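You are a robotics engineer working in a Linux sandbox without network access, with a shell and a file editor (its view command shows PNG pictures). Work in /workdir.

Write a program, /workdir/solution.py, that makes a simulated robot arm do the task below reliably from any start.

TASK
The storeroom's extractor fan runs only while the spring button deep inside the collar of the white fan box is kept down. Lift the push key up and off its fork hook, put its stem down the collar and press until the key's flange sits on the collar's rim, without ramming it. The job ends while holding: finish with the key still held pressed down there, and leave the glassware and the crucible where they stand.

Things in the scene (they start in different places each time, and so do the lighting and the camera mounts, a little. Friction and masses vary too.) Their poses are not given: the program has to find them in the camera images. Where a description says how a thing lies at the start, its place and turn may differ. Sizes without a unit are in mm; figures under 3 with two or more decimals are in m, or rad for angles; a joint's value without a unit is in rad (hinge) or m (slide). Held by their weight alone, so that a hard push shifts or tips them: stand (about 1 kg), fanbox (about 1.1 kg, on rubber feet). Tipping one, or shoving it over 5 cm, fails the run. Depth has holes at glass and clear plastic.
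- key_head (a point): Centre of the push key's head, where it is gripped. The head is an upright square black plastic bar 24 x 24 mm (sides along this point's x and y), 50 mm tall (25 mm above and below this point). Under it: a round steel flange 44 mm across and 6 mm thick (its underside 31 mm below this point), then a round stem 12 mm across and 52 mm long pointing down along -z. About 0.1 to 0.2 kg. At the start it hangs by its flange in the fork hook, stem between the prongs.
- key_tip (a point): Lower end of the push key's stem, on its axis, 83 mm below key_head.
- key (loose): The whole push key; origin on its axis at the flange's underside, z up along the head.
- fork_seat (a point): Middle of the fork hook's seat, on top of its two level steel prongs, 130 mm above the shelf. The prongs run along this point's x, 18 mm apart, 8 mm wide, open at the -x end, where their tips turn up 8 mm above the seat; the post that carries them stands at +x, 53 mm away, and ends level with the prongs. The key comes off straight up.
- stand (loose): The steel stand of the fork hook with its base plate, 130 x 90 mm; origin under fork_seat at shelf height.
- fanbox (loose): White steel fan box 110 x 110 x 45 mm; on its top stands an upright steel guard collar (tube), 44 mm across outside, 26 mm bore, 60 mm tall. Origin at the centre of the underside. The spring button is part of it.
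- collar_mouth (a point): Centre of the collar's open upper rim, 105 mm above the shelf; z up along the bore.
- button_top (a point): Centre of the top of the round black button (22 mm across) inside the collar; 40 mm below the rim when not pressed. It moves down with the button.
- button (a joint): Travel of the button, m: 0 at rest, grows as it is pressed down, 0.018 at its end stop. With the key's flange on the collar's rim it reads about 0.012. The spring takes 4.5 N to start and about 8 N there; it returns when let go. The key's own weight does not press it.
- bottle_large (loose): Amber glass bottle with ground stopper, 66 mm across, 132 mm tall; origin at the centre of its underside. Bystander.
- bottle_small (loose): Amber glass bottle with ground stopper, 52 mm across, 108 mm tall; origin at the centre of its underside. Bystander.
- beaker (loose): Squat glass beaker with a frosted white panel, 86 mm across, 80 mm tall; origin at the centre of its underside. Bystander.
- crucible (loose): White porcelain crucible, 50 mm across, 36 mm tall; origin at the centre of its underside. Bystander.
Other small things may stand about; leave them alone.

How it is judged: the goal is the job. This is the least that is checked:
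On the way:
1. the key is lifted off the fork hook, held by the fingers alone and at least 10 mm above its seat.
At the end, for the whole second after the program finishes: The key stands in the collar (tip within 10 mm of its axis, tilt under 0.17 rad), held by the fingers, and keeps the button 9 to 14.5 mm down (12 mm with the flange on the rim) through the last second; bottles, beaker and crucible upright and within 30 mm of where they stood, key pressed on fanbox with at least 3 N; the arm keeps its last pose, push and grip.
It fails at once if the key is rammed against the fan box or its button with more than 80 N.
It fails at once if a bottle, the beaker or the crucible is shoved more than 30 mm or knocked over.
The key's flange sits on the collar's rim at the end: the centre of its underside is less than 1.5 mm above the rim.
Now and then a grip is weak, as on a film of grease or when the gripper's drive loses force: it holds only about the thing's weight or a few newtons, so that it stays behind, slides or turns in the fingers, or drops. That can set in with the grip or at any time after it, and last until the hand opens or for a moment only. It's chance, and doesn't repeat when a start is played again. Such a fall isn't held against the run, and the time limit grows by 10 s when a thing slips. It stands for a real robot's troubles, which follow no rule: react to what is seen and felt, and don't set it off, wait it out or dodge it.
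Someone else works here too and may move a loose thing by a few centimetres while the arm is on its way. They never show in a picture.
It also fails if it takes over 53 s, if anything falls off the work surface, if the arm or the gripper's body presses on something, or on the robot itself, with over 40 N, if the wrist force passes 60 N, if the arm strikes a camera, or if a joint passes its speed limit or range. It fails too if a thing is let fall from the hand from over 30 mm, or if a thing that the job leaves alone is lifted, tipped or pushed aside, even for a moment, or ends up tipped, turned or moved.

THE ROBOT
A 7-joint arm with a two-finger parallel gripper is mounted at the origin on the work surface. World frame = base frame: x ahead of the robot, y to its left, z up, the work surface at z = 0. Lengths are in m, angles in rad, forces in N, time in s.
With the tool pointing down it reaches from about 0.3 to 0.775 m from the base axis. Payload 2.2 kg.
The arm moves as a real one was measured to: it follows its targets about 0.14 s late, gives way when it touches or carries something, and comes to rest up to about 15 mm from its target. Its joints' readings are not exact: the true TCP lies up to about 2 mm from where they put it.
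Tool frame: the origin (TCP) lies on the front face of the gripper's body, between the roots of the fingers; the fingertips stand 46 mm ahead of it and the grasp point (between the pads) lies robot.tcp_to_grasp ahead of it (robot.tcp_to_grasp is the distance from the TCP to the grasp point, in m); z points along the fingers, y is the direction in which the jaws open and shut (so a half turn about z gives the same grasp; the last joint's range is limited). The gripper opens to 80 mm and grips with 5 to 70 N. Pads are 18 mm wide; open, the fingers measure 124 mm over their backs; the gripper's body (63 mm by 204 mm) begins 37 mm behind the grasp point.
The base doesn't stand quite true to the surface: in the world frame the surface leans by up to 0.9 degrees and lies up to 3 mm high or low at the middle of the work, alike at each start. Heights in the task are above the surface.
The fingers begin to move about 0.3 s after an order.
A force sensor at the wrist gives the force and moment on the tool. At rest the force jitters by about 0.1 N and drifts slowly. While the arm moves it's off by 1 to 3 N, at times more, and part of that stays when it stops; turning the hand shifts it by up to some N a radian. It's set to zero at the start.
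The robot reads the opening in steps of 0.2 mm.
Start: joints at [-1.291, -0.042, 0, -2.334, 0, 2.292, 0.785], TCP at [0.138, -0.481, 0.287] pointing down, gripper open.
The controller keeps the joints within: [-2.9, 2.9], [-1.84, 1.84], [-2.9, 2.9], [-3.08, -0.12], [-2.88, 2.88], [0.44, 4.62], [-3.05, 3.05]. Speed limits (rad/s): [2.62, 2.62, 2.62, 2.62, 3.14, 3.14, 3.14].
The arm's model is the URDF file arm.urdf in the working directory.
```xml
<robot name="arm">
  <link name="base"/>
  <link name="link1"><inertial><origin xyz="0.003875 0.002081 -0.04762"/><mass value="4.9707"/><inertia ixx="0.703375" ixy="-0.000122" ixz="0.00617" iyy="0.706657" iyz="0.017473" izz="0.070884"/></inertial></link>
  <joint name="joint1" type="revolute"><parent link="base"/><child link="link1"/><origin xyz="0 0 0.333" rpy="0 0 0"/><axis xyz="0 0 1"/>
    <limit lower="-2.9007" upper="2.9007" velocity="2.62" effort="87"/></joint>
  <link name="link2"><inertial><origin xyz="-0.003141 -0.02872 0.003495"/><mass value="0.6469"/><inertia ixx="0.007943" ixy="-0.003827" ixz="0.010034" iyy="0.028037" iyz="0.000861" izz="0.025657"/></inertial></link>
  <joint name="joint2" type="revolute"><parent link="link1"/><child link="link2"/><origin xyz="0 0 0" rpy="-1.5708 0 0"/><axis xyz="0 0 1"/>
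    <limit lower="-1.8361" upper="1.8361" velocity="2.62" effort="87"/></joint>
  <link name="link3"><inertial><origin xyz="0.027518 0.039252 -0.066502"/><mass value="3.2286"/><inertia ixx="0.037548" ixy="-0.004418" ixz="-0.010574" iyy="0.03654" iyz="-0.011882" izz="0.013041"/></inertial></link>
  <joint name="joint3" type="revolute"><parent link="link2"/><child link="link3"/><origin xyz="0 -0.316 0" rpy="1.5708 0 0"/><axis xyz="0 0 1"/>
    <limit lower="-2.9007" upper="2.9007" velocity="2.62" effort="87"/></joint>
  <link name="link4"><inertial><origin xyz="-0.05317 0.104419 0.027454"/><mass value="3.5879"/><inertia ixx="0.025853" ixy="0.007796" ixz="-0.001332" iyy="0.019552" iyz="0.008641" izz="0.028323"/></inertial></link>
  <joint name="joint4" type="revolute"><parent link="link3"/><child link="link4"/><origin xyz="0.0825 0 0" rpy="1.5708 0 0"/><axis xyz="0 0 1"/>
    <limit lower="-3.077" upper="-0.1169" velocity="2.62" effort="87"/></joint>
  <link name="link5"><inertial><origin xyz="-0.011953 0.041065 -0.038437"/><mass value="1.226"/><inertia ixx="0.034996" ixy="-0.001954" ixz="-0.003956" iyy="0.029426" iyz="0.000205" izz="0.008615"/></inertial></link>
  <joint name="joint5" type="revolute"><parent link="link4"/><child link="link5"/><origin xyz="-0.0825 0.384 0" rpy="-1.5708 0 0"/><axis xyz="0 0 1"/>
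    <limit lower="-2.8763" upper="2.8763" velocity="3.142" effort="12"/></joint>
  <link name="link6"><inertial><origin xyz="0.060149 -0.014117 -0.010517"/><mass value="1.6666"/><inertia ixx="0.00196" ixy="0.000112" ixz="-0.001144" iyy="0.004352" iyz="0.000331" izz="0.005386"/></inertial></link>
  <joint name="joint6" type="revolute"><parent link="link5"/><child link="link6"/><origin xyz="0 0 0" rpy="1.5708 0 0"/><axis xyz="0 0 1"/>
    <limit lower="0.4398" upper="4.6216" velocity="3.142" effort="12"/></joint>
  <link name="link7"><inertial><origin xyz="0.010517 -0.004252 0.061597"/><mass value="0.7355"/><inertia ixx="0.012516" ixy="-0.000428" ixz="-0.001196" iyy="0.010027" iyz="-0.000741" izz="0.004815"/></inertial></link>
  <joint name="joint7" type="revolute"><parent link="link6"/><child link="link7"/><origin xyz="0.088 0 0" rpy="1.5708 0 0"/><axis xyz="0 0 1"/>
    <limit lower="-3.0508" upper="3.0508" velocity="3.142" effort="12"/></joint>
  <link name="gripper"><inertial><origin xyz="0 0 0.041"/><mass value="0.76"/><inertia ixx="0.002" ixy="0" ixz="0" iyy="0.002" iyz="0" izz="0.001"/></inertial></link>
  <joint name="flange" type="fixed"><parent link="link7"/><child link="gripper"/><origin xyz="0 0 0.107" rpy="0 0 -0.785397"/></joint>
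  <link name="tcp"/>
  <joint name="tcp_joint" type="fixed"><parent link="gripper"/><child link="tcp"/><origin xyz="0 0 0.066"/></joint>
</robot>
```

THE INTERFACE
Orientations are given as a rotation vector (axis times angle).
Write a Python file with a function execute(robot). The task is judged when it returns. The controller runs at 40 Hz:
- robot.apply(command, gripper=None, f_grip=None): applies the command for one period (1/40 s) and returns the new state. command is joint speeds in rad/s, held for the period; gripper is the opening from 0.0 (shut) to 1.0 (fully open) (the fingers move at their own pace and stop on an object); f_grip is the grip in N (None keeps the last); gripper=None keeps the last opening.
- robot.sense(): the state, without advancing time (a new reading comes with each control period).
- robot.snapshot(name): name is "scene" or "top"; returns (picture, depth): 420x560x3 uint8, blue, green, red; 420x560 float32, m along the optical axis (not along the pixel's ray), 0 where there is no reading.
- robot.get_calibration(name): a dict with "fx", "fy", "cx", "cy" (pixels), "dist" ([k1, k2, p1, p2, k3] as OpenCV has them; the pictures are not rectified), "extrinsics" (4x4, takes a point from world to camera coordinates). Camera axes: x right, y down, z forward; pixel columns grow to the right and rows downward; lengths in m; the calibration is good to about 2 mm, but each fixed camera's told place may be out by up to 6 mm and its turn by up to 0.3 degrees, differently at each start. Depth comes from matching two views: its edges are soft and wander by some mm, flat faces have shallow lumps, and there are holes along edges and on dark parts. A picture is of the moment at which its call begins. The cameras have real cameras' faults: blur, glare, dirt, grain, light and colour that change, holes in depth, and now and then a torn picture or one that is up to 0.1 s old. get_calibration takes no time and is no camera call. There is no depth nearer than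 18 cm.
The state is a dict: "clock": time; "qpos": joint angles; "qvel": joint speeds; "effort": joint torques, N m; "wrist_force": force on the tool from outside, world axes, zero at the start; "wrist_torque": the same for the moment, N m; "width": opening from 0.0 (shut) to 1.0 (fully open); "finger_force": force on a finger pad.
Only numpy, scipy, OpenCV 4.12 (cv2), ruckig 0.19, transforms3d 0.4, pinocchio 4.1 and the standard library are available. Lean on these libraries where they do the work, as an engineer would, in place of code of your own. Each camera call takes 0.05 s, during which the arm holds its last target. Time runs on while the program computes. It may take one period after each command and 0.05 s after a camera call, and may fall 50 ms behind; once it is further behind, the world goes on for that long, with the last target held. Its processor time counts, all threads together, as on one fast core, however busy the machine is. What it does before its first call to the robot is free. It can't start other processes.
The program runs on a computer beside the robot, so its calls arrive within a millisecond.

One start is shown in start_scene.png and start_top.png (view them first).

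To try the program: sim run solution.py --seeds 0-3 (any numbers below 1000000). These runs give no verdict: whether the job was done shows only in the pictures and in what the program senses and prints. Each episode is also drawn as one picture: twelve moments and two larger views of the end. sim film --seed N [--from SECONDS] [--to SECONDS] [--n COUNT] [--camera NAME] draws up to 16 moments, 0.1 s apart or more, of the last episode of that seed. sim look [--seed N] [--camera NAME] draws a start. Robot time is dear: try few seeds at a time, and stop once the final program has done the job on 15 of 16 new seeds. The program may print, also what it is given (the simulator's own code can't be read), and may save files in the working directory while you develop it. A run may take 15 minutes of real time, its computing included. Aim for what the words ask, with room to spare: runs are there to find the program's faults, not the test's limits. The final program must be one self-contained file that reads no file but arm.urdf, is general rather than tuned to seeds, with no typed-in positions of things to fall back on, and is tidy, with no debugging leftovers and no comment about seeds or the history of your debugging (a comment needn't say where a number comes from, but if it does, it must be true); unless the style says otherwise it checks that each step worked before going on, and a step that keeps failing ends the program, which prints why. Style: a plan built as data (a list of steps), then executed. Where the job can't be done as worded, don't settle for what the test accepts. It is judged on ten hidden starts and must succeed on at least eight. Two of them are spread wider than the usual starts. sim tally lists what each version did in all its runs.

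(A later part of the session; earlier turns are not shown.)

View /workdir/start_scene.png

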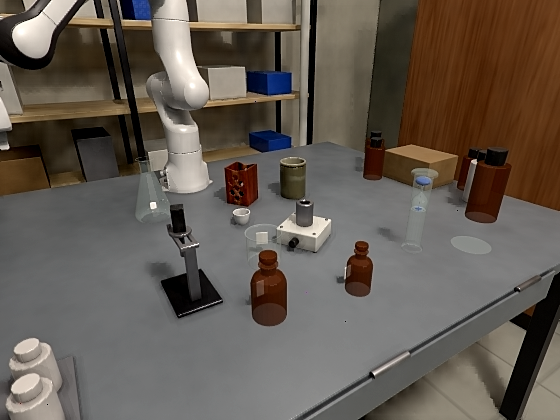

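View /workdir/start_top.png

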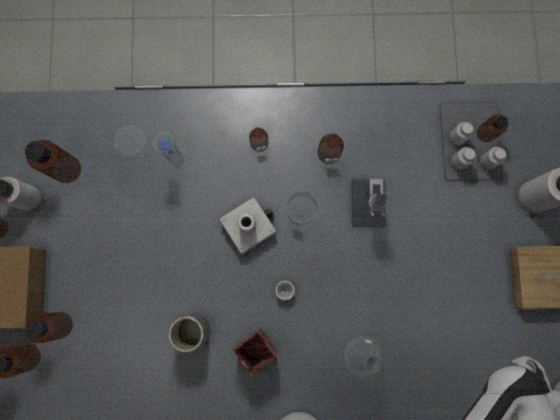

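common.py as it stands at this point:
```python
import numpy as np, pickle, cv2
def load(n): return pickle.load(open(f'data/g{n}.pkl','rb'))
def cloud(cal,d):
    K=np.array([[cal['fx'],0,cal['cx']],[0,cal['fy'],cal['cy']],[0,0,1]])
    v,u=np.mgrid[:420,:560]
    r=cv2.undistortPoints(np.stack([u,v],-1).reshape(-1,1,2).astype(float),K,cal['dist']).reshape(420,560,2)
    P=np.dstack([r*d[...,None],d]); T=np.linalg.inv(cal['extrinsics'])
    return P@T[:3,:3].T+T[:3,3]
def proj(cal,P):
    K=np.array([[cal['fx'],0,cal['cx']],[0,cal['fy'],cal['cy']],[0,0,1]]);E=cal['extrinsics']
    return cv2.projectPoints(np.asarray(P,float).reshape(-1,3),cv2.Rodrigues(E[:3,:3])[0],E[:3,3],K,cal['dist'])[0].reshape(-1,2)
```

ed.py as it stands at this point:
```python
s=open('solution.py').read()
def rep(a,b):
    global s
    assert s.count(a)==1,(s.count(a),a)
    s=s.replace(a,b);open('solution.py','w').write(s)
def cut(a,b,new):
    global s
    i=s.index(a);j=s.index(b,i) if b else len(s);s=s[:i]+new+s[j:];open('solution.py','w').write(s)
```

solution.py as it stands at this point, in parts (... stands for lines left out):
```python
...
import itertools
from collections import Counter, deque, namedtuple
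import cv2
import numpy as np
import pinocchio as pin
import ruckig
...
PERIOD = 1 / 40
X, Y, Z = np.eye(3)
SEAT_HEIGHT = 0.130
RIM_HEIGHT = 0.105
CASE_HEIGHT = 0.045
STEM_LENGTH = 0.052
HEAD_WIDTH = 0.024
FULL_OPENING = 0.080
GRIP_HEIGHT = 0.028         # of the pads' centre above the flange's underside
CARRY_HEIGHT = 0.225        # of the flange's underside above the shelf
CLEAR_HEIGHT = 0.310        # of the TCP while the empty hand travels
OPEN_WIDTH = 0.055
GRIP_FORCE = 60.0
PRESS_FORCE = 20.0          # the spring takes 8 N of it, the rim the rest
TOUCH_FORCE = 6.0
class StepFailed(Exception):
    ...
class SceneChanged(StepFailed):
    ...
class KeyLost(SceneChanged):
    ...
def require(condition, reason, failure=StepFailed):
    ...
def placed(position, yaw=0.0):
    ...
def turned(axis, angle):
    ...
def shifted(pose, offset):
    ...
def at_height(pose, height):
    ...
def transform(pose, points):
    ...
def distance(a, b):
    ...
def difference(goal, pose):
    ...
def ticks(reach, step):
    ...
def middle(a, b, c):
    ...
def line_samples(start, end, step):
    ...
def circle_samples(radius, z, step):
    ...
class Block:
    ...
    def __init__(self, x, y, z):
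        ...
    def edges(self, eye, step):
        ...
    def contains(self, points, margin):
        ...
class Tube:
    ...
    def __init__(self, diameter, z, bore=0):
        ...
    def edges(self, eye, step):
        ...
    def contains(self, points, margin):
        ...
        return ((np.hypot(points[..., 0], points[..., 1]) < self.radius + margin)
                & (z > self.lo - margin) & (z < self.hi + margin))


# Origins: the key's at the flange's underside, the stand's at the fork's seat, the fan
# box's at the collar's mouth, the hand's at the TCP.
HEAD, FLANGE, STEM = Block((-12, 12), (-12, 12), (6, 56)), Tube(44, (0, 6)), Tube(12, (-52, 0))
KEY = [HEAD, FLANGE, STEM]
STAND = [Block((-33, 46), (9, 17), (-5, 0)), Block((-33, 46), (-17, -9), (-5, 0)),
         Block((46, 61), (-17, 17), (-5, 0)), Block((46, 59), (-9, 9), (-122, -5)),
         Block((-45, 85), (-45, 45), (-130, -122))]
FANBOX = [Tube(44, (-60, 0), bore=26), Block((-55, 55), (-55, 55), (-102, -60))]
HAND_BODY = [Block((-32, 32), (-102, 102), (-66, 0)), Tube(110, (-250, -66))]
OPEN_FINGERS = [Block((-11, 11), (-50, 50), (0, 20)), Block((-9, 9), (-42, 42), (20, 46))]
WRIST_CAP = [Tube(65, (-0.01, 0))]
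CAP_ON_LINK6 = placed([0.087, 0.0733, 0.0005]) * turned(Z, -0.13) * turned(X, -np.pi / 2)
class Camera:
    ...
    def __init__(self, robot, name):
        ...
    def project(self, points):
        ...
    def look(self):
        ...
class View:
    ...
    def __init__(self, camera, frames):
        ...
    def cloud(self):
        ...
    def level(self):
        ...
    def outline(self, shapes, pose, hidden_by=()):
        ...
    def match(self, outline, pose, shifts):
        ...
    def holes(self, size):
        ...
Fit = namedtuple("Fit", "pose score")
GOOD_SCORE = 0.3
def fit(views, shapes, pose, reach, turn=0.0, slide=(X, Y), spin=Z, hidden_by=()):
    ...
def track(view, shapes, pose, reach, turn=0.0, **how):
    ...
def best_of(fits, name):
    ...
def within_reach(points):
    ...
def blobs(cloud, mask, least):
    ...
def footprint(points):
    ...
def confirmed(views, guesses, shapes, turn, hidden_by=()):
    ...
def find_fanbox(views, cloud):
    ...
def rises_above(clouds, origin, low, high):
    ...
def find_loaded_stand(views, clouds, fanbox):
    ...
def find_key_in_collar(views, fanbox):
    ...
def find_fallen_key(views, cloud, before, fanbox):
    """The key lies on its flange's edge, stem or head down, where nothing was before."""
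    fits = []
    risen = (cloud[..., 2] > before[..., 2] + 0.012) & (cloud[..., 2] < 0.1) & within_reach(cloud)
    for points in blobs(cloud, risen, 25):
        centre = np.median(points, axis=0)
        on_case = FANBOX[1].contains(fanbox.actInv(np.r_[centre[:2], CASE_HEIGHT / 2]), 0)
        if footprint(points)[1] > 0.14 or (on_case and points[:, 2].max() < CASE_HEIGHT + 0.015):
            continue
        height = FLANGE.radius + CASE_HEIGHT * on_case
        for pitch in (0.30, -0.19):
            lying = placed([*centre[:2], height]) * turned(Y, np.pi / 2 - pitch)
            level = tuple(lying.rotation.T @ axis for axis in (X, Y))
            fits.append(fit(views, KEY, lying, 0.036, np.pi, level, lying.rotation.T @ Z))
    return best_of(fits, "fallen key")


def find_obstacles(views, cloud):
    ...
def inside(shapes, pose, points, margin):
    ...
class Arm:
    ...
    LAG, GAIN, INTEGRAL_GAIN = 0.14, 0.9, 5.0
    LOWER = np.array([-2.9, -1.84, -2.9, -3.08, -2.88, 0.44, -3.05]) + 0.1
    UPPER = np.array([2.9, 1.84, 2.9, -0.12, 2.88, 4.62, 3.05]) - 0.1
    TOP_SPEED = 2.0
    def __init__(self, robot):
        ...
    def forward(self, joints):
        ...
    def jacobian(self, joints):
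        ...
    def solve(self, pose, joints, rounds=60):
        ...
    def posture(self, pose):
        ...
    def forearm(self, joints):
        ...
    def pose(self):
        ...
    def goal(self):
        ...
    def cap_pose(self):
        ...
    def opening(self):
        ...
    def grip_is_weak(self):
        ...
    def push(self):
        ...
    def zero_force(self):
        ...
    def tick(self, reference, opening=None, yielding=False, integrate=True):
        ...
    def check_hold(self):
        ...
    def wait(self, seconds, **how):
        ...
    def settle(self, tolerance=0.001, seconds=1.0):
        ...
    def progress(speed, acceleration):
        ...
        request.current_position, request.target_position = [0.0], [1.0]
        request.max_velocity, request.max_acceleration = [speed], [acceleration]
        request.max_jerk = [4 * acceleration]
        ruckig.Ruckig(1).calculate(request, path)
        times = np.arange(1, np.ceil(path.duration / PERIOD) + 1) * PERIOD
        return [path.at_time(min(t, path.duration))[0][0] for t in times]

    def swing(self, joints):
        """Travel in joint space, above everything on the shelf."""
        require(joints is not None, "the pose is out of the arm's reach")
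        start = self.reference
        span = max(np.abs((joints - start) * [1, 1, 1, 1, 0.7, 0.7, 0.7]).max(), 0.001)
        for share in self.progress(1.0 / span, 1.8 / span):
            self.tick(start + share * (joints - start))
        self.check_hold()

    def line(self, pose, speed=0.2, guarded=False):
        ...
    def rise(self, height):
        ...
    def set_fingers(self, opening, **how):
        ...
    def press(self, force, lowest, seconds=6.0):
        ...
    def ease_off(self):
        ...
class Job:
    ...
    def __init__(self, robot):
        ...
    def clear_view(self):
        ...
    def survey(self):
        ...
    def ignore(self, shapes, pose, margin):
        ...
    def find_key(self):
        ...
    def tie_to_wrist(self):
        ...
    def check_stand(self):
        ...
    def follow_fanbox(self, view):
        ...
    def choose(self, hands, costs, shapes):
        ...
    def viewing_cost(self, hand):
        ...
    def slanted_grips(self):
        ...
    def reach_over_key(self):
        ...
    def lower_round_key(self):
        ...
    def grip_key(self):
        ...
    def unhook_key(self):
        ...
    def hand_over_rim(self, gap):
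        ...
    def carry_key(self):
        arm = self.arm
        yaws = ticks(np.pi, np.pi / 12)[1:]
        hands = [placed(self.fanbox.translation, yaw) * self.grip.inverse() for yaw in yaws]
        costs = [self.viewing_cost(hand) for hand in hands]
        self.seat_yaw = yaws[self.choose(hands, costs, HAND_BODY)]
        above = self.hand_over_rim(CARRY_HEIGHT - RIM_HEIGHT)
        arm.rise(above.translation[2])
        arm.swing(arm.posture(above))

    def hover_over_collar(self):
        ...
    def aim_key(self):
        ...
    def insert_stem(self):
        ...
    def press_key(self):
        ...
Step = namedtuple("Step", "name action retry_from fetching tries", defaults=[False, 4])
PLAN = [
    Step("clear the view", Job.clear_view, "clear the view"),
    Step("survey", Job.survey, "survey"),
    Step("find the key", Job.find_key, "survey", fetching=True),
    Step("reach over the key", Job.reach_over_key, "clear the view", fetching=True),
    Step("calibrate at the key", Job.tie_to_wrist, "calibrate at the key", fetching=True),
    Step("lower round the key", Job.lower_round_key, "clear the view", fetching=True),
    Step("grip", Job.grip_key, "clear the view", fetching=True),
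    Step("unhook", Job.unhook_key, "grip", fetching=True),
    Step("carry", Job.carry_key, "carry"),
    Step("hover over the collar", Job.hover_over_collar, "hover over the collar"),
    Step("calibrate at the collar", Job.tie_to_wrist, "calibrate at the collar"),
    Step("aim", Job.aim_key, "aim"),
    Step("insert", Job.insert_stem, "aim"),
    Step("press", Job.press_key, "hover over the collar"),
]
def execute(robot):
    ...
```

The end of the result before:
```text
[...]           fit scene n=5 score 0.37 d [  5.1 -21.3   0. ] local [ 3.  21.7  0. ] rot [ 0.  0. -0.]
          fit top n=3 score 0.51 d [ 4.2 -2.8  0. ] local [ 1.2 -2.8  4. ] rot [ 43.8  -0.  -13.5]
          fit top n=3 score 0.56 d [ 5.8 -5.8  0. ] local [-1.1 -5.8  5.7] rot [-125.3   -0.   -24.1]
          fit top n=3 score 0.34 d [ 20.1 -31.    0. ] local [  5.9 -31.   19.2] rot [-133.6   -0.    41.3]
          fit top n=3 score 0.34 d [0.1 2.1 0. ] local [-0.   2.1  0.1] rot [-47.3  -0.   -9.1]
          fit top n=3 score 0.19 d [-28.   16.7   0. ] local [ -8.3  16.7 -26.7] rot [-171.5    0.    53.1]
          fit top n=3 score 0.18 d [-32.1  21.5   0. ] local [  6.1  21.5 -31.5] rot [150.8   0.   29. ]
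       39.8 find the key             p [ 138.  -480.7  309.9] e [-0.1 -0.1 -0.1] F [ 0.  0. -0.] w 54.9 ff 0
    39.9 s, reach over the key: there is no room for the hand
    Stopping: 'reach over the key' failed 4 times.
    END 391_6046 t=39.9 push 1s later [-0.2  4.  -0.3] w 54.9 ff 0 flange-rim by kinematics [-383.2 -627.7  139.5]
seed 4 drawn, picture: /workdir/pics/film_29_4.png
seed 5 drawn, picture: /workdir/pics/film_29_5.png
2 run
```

```bash
cd /workdir; cp data/r_405_6153.pkl data/drop4.pkl; cp data/r_391_6046.pkl data/drop5.pkl; cat > offd.py <<'E'
import solution as S, numpy as np, pickle, time, cv2, pinocchio as pin, sys
from common import load
np.set_printoptions(suppress=True,precision=3,linewidth=200)
class R:
    tcp_to_grasp=.0374
    def __init__(s,g):s.g=g;s.k=0
    def sense(s):return load(0)['state']
    def get_calibration(s,n):return s.g['cal'][n]
    def snapshot(s,n):
        g,d,_=s.g['shots'][s.k][n=='scene'];return np.dstack([g]*3),np.nan_to_num(d)
def tile(v,shapes,pose,r=50):
    u,w=v.camera.project(pose.translation[None])[0].astype(int);a=cv2.getRectSubPix(v.grey,(2*r,2*r),(u-.5,w-.5));a=(255*(a/np.percentile(a,99.5)).clip(0,1)**.7).astype(np.uint8)
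    a=cv2.cvtColor(cv2.resize(a,None,fx=5,fy=5,interpolation=cv2.INTER_CUBIC),8)
    for q in v.camera.project(S.transform(pose,v.outline(shapes,pose)[0])):
        x,y=np.round((q-[u-r,w-r]+.5)*5-.5).astype(int);a[y:y+2,x:x+2]=(0,0,255)
    h=cv2.applyColorMap((np.nan_to_num(v.cloud()[...,2]).clip(0,.14)/.14*255).astype(np.uint8),cv2.COLORMAP_TURBO);h[np.isnan(v.depth)]=0
    return a,cv2.resize(cv2.getRectSubPix(h,(2*r,2*r),(u-.5,w-.5)),None,fx=5,fy=5,interpolation=0)
rows=[]
for f in sys.argv[1:]:
    r=R(pickle.load(open(f'data/{f}.pkl','rb')));j=S.Job(r);j.survey();j.find_key();r.k=1;j.survey();t=time.time();j.find_key();print(f,j.key.translation,j.key.rotation[:,2],time.time()-t)
    j.arm.tick=lambda *a:None;j.arm.settle=lambda *a:None;j.arm.swing=lambda q:print('   q',q);j.arm.rise=lambda h:None;k=j.key
    try:t=time.time();j.reach_over_key();print((j.key*j.grip.inverse()).rotation[:,2]);j.carry_key();print(time.time()-t)
    except S.StepFailed as e:print(e)
    a,b=tile(j.views[0],S.KEY,k);rows.append(np.hstack([a,b,tile(j.views[1],S.KEY,k)[0]]))
cv2.imwrite('pics/z.png',np.vstack(rows))
E
OMP_NUM_THREADS=1 python3 offd.py drop4 drop5
```

View /workdir/pics/z.png

```text
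drop4 [ 0.731 -0.416  0.022] [-0.758  0.624 -0.189] 6.126051902770996
there is no room for the hand
drop5 [0.69  0.132 0.022] [-0.599  0.778 -0.189] 11.289359092712402
there is no room for the hand
```

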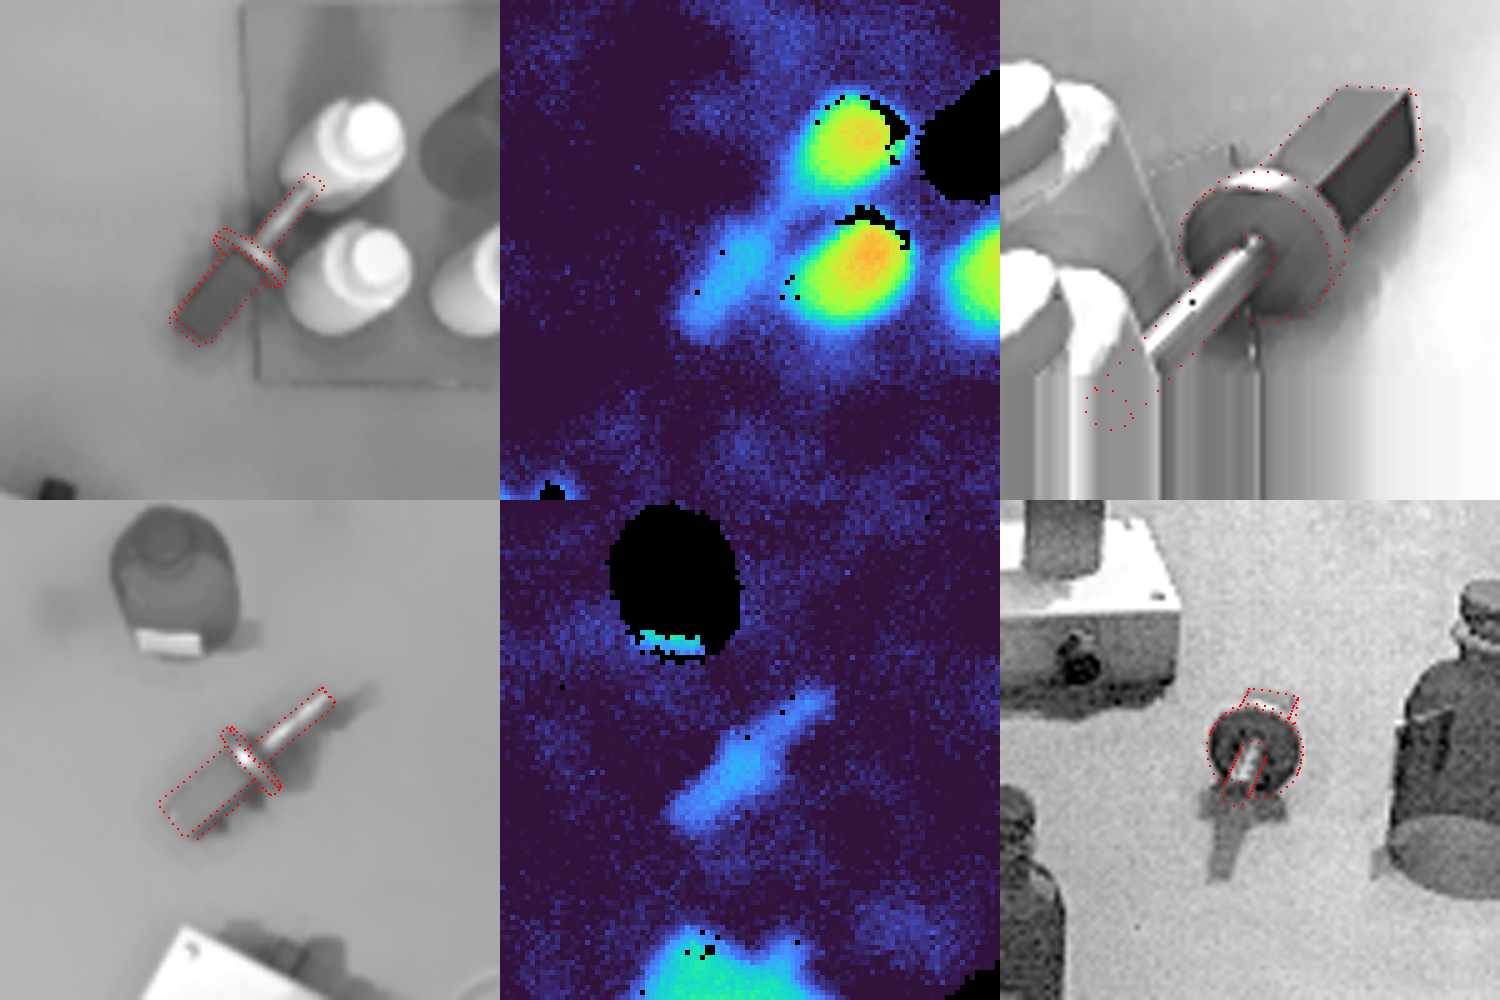

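```bash
cd /workdir; python3 - <<'E'
from ed import *
cut("    risen = (cloud","    return best_of(fits, \"fallen",'''    earlier = cv2.dilate(np.nan_to_num(before[..., 2], nan=1.0), np.ones((3, 3), np.uint8))
    risen = (cloud[..., 2] > earlier + 0.009) & (cloud[..., 2] < 0.1) & within_reach(cloud)
    risen = cv2.morphologyEx(risen.astype(np.uint8), cv2.MORPH_OPEN, np.ones((3, 3), np.uint8)) > 0
    for points in sorted(blobs(cloud, risen, 50), key=len)[-3:]:
        _, length, _, heading = footprint(points)
        centre = np.median(points[:, :2], axis=0)
        on_case = FANBOX[1].contains(fanbox.actInv(np.r_[centre, CASE_HEIGHT / 2]), 0)
        if length > 0.14 or (on_case and points[:, 2].max() < CASE_HEIGHT + 0.015):
            continue
        height = FLANGE.radius + CASE_HEIGHT * on_case
        for yaw, pitch in itertools.product((heading, heading + np.pi), RESTING_PITCHES):
            lying = placed([*centre, height], yaw) * turned(Y, np.pi / 2 - pitch)
            x, y, up = lying.rotation
            fits.append(fit(views, KEY, lying, 0.024, 0.36, (x, y), up))
''')
rep("KEY = [HEAD, FLANGE, STEM]\n","KEY = [HEAD, FLANGE, STEM]\nRESTING_PITCHES = (-0.19, 0.30)     # of a lying key: on its head, or on its tip\n")
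rep("def swing(self, joints):","def swing(self, joints, speed=1.0):")
rep("self.progress(1.0 / span, 1.8 / span)","self.progress(speed / span, 1.8 * speed / span)")
rep("arm.swing(arm.posture(above))","arm.swing(arm.posture(above), 0.55)")
E
sed -i 's/lambda q:print/lambda q,*a:print/' offd.py off.py; OMP_NUM_THREADS=1 python3 offd.py drop4 drop5
F='calibrate at|hover over| fit |  box'
t(){ (cat solution.py wrap.py x_drop.py; echo "$1") > dev.py; sim run dev.py --seeds $2 | grep -v -E "$F" | cut -c1-170; }
t "WHEN='carry';DELAY=1.5;MODE='drop'" 6-7; t "WHEN='insert';DELAY=1.0;MODE='drop'" 4; t "WHEN='insert';DELAY=.5;MODE='weak'" 5;  t "WHEN='unhook';DELAY=.0;MODE='weak'" 0
```

```text
drop4 [ 0.731 -0.415  0.022] [-0.778  0.6   -0.189] 1.5176715850830078
there is no room for the hand
drop5 [0.69  0.131 0.022] [-0.605  0.774 -0.189] 1.0382308959960938
there is no room for the hand
seed 6: ran (27.47 s, 5.38 s of it while the program computed)
  peaks (forces smoothed over 0.04 s; joint_speed as a share of its limit): {'wrist_N': 3.31, 'joint_speed': 0.47}
  printed:
        0.0 clear the view           p [ 138.1 -480.6  287.1] e [0. 0. 0.] F [0. 0. 0.] w 80.0 ff 0
        0.6 survey                   p [ 137.7 -479.1  283. ] e [0. 0. 0.] F [-0.1 -0.1  0. ] w 80.0 ff 0
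        1.1 find the key             p [ 137.7 -479.1  283. ] e [0. 0. 0.] F [0.1 0.  0.1] w 80.0 ff 0
        4.2 reach over the key       p [541.5 291.2 290.2] e [ 0.6 -1.5  0.2] F [-4.3 -4.1 -0.2] w 54.9 ff 0
        7.8 lower round the key      p [541.8 293.2 194.1] e [ 0.9  0.5 -1.3] F [-4.4 -4.4  0.2] w 54.9 ff 0
        8.5 grip                     p [541.9 293.4 195.3] e [ 1.   0.7 -0.1] F [-4.5 -4.2  0.2] w 23.9 ff 58
        9.9 unhook                   p [539.3 292.2 221.4] e [-1.6 -0.5  1. ] F [-4.7 -4.3 -1.3] w 23.9 ff 58
    INJECT at 11.45
    13.3 s, carry: the key slipped out of the fingers
       16.9 clear the view           p [ 143.  -473.6  311.1] e [4.9 6.9 1.1] F [0.  0.  0.4] w 54.9 ff 0
       17.5 survey                   p [ 143.  -473.6  311.1] e [4.9 6.9 1.1] F [-0.2  0.2 -0. ] w 54.9 ff 0
       18.2 find the key             p [ 143.  -473.6  311.1] e [4.9 6.9 1.1] F [-0.2  0.2 -0.1] w 54.9 ff 0
    18.2 s, reach over the key: there is no room for the hand
       19.0 clear the view           p [ 139.2 -480.6  309.5] e [ 1.1 -0.1 -0.5] F [-0.2  0.4  0.1] w 54.9 ff 0
       19.5 survey                   p [ 139.2 -480.6  309.5] e [ 1.1 -0.1 -0.5] F [ 0.1  0.3 -0. ] w 54.9 ff 0
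       20.1 find the key             p [ 139.2 -480.6  309.5] e [ 1.1 -0.1 -0.5] F [0.  0.2 0.1] w 54.9 ff 0
    20.1 s, reach over the key: there is no room for the hand
       20.9 clear the view           p [ 138.2 -480.6  309.9] e [ 0.1 -0.1 -0.1] F [-0.3  0.   0. ] w 54.9 ff 0
       21.5 survey                   p [ 138.2 -480.6  309.9] e [ 0.1 -0.1 -0.1] F [-0.1  0.2  0.3] w 54.9 ff 0
       22.5 find the key             p [ 138.2 -480.6  309.9] e [ 0.1 -0.1 -0.1] F [-0.2 -0.1  0. ] w 54.9 ff 0
    22.5 s, reach over the key: there is no room for the hand
       23.3 clear the view           p [ 138.1 -480.6  309.9] e [-0.  -0.1 -0.1] F [-0.1  0.   0.1] w 54.9 ff 0
       23.9 survey                   p [ 138.1 -480.6  309.9] e [-0.  -0.1 -0.1] F [-0.2  0.   0.2] w 54.9 ff 0
       24.8 find the key             p [ 138.1 -480.6  309.9] e [-0.  -0.1 -0.1] F [0.  0.1 0.1] w 54.9 ff 0
    24.8 s, reach over the key: there is no room for the hand
    Stopping: 'reach over the key' failed 4 times.
    END 169_6188 t=24.8 push 1s later [ 4.6  4.6 -0.3] w 54.9 ff 0 flange-rim by kinematics [-542.1 -258.9  139.5]
seed 7: ran (28.42 s, 6.89 s of it while the program computed)
  peaks (forces smoothed over 0.04 s; joint_speed as a share of its limit): {'wrist_N': 3.03, 'joint_speed': 0.46}
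  printed:
        0.1 clear the view           p [ 138.1 -480.6  287.1] e [0. 0. 0.] F [-0.1  0.2 -0. ] w 80.0 ff 0
        0.7 survey                   p [ 137.1 -478.4  283.7] e [0. 0. 0.] F [-0.1 -0.   0.1] w 80.0 ff 0
        1.1 find the key             p [ 137.1 -478.4  283.7] e [0. 0. 0.] F [-0.1  0.2 -0. ] w 80.0 ff 0
        3.5 reach over the key       p [ 433.2 -195.9  290.5] e [-1.4 -0.8  0.5] F [-3.9 -0.3 -0. ] w 54.9 ff 0
        6.9 lower round the key      p [ 435.6 -195.5  193.9] e [ 1.  -0.5 -1.5] F [-3.8 -0.6  0.2] w 54.9 ff 0
        7.7 grip                     p [ 435.3 -195.4  194.8] e [ 0.7 -0.4 -0.6] F [-3.6 -0.4 -0.1] w 23.8 ff 58
        9.1 unhook                   p [ 433.9 -194.4  221.7] e [-0.7  0.6  1.3] F [-3.6 -0.3 -2.2] w 23.8 ff 58
    INJECT at 10.625
    12.2 s, carry: the key slipped out of the fingers
       16.3 clear the view           p [ 143.7 -476.5  310.5] e [5.6 4.  0.5] F [-0.1 -0.1 -0.3] w 54.9 ff 0
       16.8 survey                   p [ 143.7 -476.5  310.5] e [5.6 4.  0.5] F [-0.2  0.1 -0.2] w 54.9 ff 0
       17.8 find the key             p [ 143.7 -476.5  310.5] e [5.6 4.  0.5] F [-0.1  0.3 -0.1] w 54.9 ff 0
    17.9 s, reach over the key: there is no room for the hand
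       18.6 clear the view           p [ 138.8 -478.3  310.9] e [0.7 2.3 0.9] F [ 0.4  0.3 -0.1] w 54.9 ff 0
       19.3 survey                   p [ 138.8 -478.3  310.9] e [0.7 2.3 0.9] F [-0.1 -0.1 -0.2] w 54.9 ff 0
       20.1 find the key             p [ 138.8 -478.3  310.9] e [0.7 2.3 0.9] F [-0.  -0.1 -0.1] w 54.9 ff 0
    20.1 s, reach over the key: there is no room for the hand
       20.9 clear the view           p [ 138.2 -480.7  309.9] e [ 0.1 -0.1 -0.1] F [-0.1 -0.   0. ] w 54.9 ff 0
       21.4 survey                   p [ 138.2 -480.7  309.9] e [ 0.1 -0.1 -0.1] F [-0.1  0.1  0.1] w 54.9 ff 0
       22.2 find the key             p [ 138.2 -480.7  309.9] e [ 0.1 -0.1 -0.1] F [-0.1  0.1 -0.1] w 54.9 ff 0
    22.2 s, reach over the key: there is no room for the hand
       23.1 clear the view           p [ 138.1 -480.7  309.9] e [-0.  -0.2 -0.1] F [-0.2  0.  -0. ] w 54.9 ff 0
       23.8 survey                   p [ 138.1 -480.7  309.9] e [-0.  -0.2 -0.1] F [0.1 0.1 0.1] w 54.9 ff 0
       25.2 find the key             p [ 138.1 -480.7  309.9] e [-0.  -0.2 -0.1] F [-0.1  0.1  0. ] w 54.9 ff 0
    25.2 s, reach over the key: there is no room for the hand
    Stopping: 'reach over the key' failed 4 times.
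    END 349_6123 t=25.2 push 1s later [4.  0.3 0.1] w 54.9 ff 0 flange-rim by kinematics [-484.8 -636.2  139.5]
seed 6 drawn, picture: /workdir/pics/film_31_6.png
seed 7 drawn, picture: /workdir/pics/film_31_7.png
2 run
seed 4: ran (34.7 s, 1.18 s of it while the program computed)
  peaks (forces smoothed over 0.04 s; joint_speed as a share of its limit): {'wrist_N': 17.48, 'joint_speed': 0.4}
  printed:
        0.0 clear the view           p [ 138.1 -480.6  287.1] e [0. 0. 0.] F [0. 0. 0.] w 80.0 ff 0
        0.5 survey                   p [ 136.5 -478.3  284.7] e [0. 0. 0.] F [0.  0.1 0.2] w 80.0 ff 0
        1.2 find the key             p [ 136.5 -478.3  284.7] e [0. 0. 0.] F [-0.1 -0.1  0.1] w 80.0 ff 0
        4.0 reach over the key       p [682.9 196.7 290.4] e [ 1.2 -1.2  0.4] F [ 4.9  0.8 -0.6] w 54.9 ff 0
        7.7 lower round the key      p [682.4 198.2 194.5] e [ 0.7  0.3 -0.9] F [ 5.4  0.9 -0. ] w 54.9 ff 0
        8.4 grip                     p [682.2 198.1 195.2] e [ 0.4  0.2 -0.2] F [ 5.3  1.1 -0.2] w 23.6 ff 59
    11.4 s, unhook: the grip is weak (the key slid 0 mm)
       12.2 grip                     p [681.7 197.8 195.4] e [ 0.  -0.1  0. ] F [ 5.3  0.9 -0.2] w 23.4 ff 60
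       13.6 unhook                   p [680.4 197.5 222.3] e [-1.4 -0.4  1.9] F [ 5.   1.4 -1.6] w 23.4 ff 60
       16.9 carry                    p [ 531.8 -274.8  290.5] e [1.2 5.1 0.1] F [ 5.2  1.8 -1.1] w 23.4 ff 60
       20.0 aim                      p [ 530.5 -282.8  232.4] e [ 0.4 -0.8 -0.4] F [ 5.5  2.1 -1.2] w 23.4 ff 60
    INJECT at 21.05
       21.5 insert                   p [ 530.8 -281.9  194.4] e [ 0.6 -0.3 -1.7] F [5.1 2.1 0.6] w 33.6 ff 0
    24.9 s, press: the flange did not seat (11 mm above the rim)
       28.2 aim                      p [ 531.3 -282.4  240.8] e [ 1.2 -0.5 -0.6] F [ 4.8  1.9 -1.2] w 23.4 ff 60
       29.6 insert                   p [ 530.2 -282.   203.9] e [ 0.1 -0.1 -2.2] F [ 5.2  2.  -2. ] w 23.4 ff 60
    Holding the key down with 18 N, +0.8 mm from the height at which the cameras put the rim.
       32.1 press                    p [ 530.6 -282.4  178.9] e [ 0.5 -0.5 31.5] F [ 1.6  2.3 16.9] w 23.4 ff 60
    END 405_6153 t=32.1 push 1s later [-3.6  0.5 18.3] w 23.4 ff 60 flange-rim by kinematics [ 0.8 -0.8  0.8]
seed 4 drawn, picture: /workdir/pics/film_32_4.png
1 run
seed 5: ran (24.23 s, 1.08 s of it while the program computed)
  peaks (forces smoothed over 0.04 s; joint_speed as a share of its limit): {'wrist_N': 17.67, 'joint_speed': 0.47}
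  printed:
        0.0 clear the view           p [ 138.1 -480.6  287.1] e [0. 0. 0.] F [0. 0. 0.] w 80.0 ff 0
        0.6 survey                   p [ 136.9 -478.7  283.7] e [0. 0. 0.] F [0.1 0.1 0.1] w 80.0 ff 0
        1.1 find the key             p [ 136.9 -478.7  283.7] e [0. 0. 0.] F [-0.  -0.1  0.1] w 80.0 ff 0
        3.2 reach over the key       p [ 400.6 -252.9  290.5] e [-2.4 -1.9  0.5] F [ 0.2 -4.7  0.3] w 54.9 ff 0
        6.8 lower round the key      p [ 403.5 -251.6  193.6] e [ 0.6 -0.6 -1.8] F [ 0.2 -4.7 -0.2] w 54.9 ff 0
        7.6 grip                     p [ 403.9 -251.8  195.1] e [ 0.9 -0.8 -0.3] F [ 0.2 -4.4 -1.4] w 23.4 ff 60
        9.0 unhook                   p [ 402.  -250.3  222. ] e [-1.   0.8  1.6] F [ 0.1 -4.4 -0.9] w 23.4 ff 60
       12.6 carry                    p [522.3 144.  290.4] e [ 1.1 -3.2 -0. ] F [-0.9 -4.  -1.1] w 23.4 ff 60
       15.6 aim                      p [520.  145.7 232.6] e [ 0.8  0.5 -0.4] F [-0.9 -4.  -1.3] w 23.4 ff 60
    INJECT at 16.075
       17.0 insert                   p [519.4 146.6 195. ] e [-1.   0.2 -3.1] F [-0.7 -4.1 -1.5] w 23.9 ff 5
    The key slid up to the palm: gripping it afresh while it is held down.
    Holding the key down with 18 N, -10.9 mm from the height at which the cameras put the rim.
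       21.5 press                    p [522.1 147.5 159.2] e [ 1.8  1.2 30.7] F [-3.7 -4.  16.8] w 23.4 ff 60
    END 391_6046 t=21.5 push 1s later [-3.   0.  18.3] w 23.4 ff 60 flange-rim by kinematics [  2.4   1.3 -10.9]
seed 5 drawn, picture: /workdir/pics/film_33_5.png
1 run
seed 0: ran (25.43 s, 1.38 s of it while the program computed)
  peaks (forces smoothed over 0.04 s; joint_speed as a share of its limit): {'wrist_N': 17.0, 'joint_speed': 0.39}
  printed:
        0.1 clear the view           p [ 138.1 -480.6  287.1] e [0. 0. 0.] F [-0. -0.  0.] w 80.0 ff 0
        0.9 survey                   p [ 136.7 -477.9  280.7] e [0. 0. 0.] F [-0.   0.  -0.1] w 80.0 ff 0
        1.2 find the key             p [ 136.7 -477.9  280.7] e [0. 0. 0.] F [ 0.1 -0.   0.2] w 80.0 ff 0
        4.0 reach over the key       p [556.1 131.8 290.1] e [ 0.2 -1.6  0.1] F [-5.2 -9.7 -0.1] w 54.9 ff 0
        7.4 lower round the key      p [556.8 133.5 194.8] e [ 0.9  0.2 -0.6] F [-5.1 -9.9  0. ] w 54.9 ff 0
        8.2 grip                     p [556.6 133.6 195. ] e [ 0.7  0.2 -0.4] F [-4.9 -9.8 -0.4] w 23.4 ff 60
    INJECT at 8.1917
    11.2 s, unhook: the grip is weak (the key slid 0 mm)
       12.0 grip                     p [555.8 133.4 195.3] e [-0.   0.1 -0.1] F [-4.9 -9.9 -0.6] w 23.4 ff 60
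       13.4 unhook                   p [554.4 133.6 222. ] e [-1.5  0.2  1.6] F [-5.3 -9.8 -1.5] w 23.4 ff 60
       16.0 carry                    p [665.9 -49.5 289.7] e [ 1.6  2.7 -0.7] F [-7.  -7.3 -1.6] w 23.4 ff 60
       18.7 aim                      p [662.5 -55.3 233.9] e [ 1.1 -0.2  0. ] F [-6.7 -7.5 -1.7] w 23.4 ff 60
       20.2 insert                   p [662.3 -53.4 196.3] e [-0.5  0.4 -2. ] F [-6.7 -7.8 -1.9] w 23.4 ff 60
    Holding the key down with 18 N, +1.1 mm from the height at which the cameras put the rim.
       22.7 press                    p [663.7 -53.7 171.3] e [ 1.   0.  33.2] F [-10.6  -7.3  16.4] w 23.4 ff 60
    END 318_6151 t=22.7 push 1s later [-3.9  0.5 18.3] w 23.4 ff 60 flange-rim by kinematics [1.3 0.  1.1]
seed 0 drawn, picture: /workdir/pics/film_34_0.png
1 run
```

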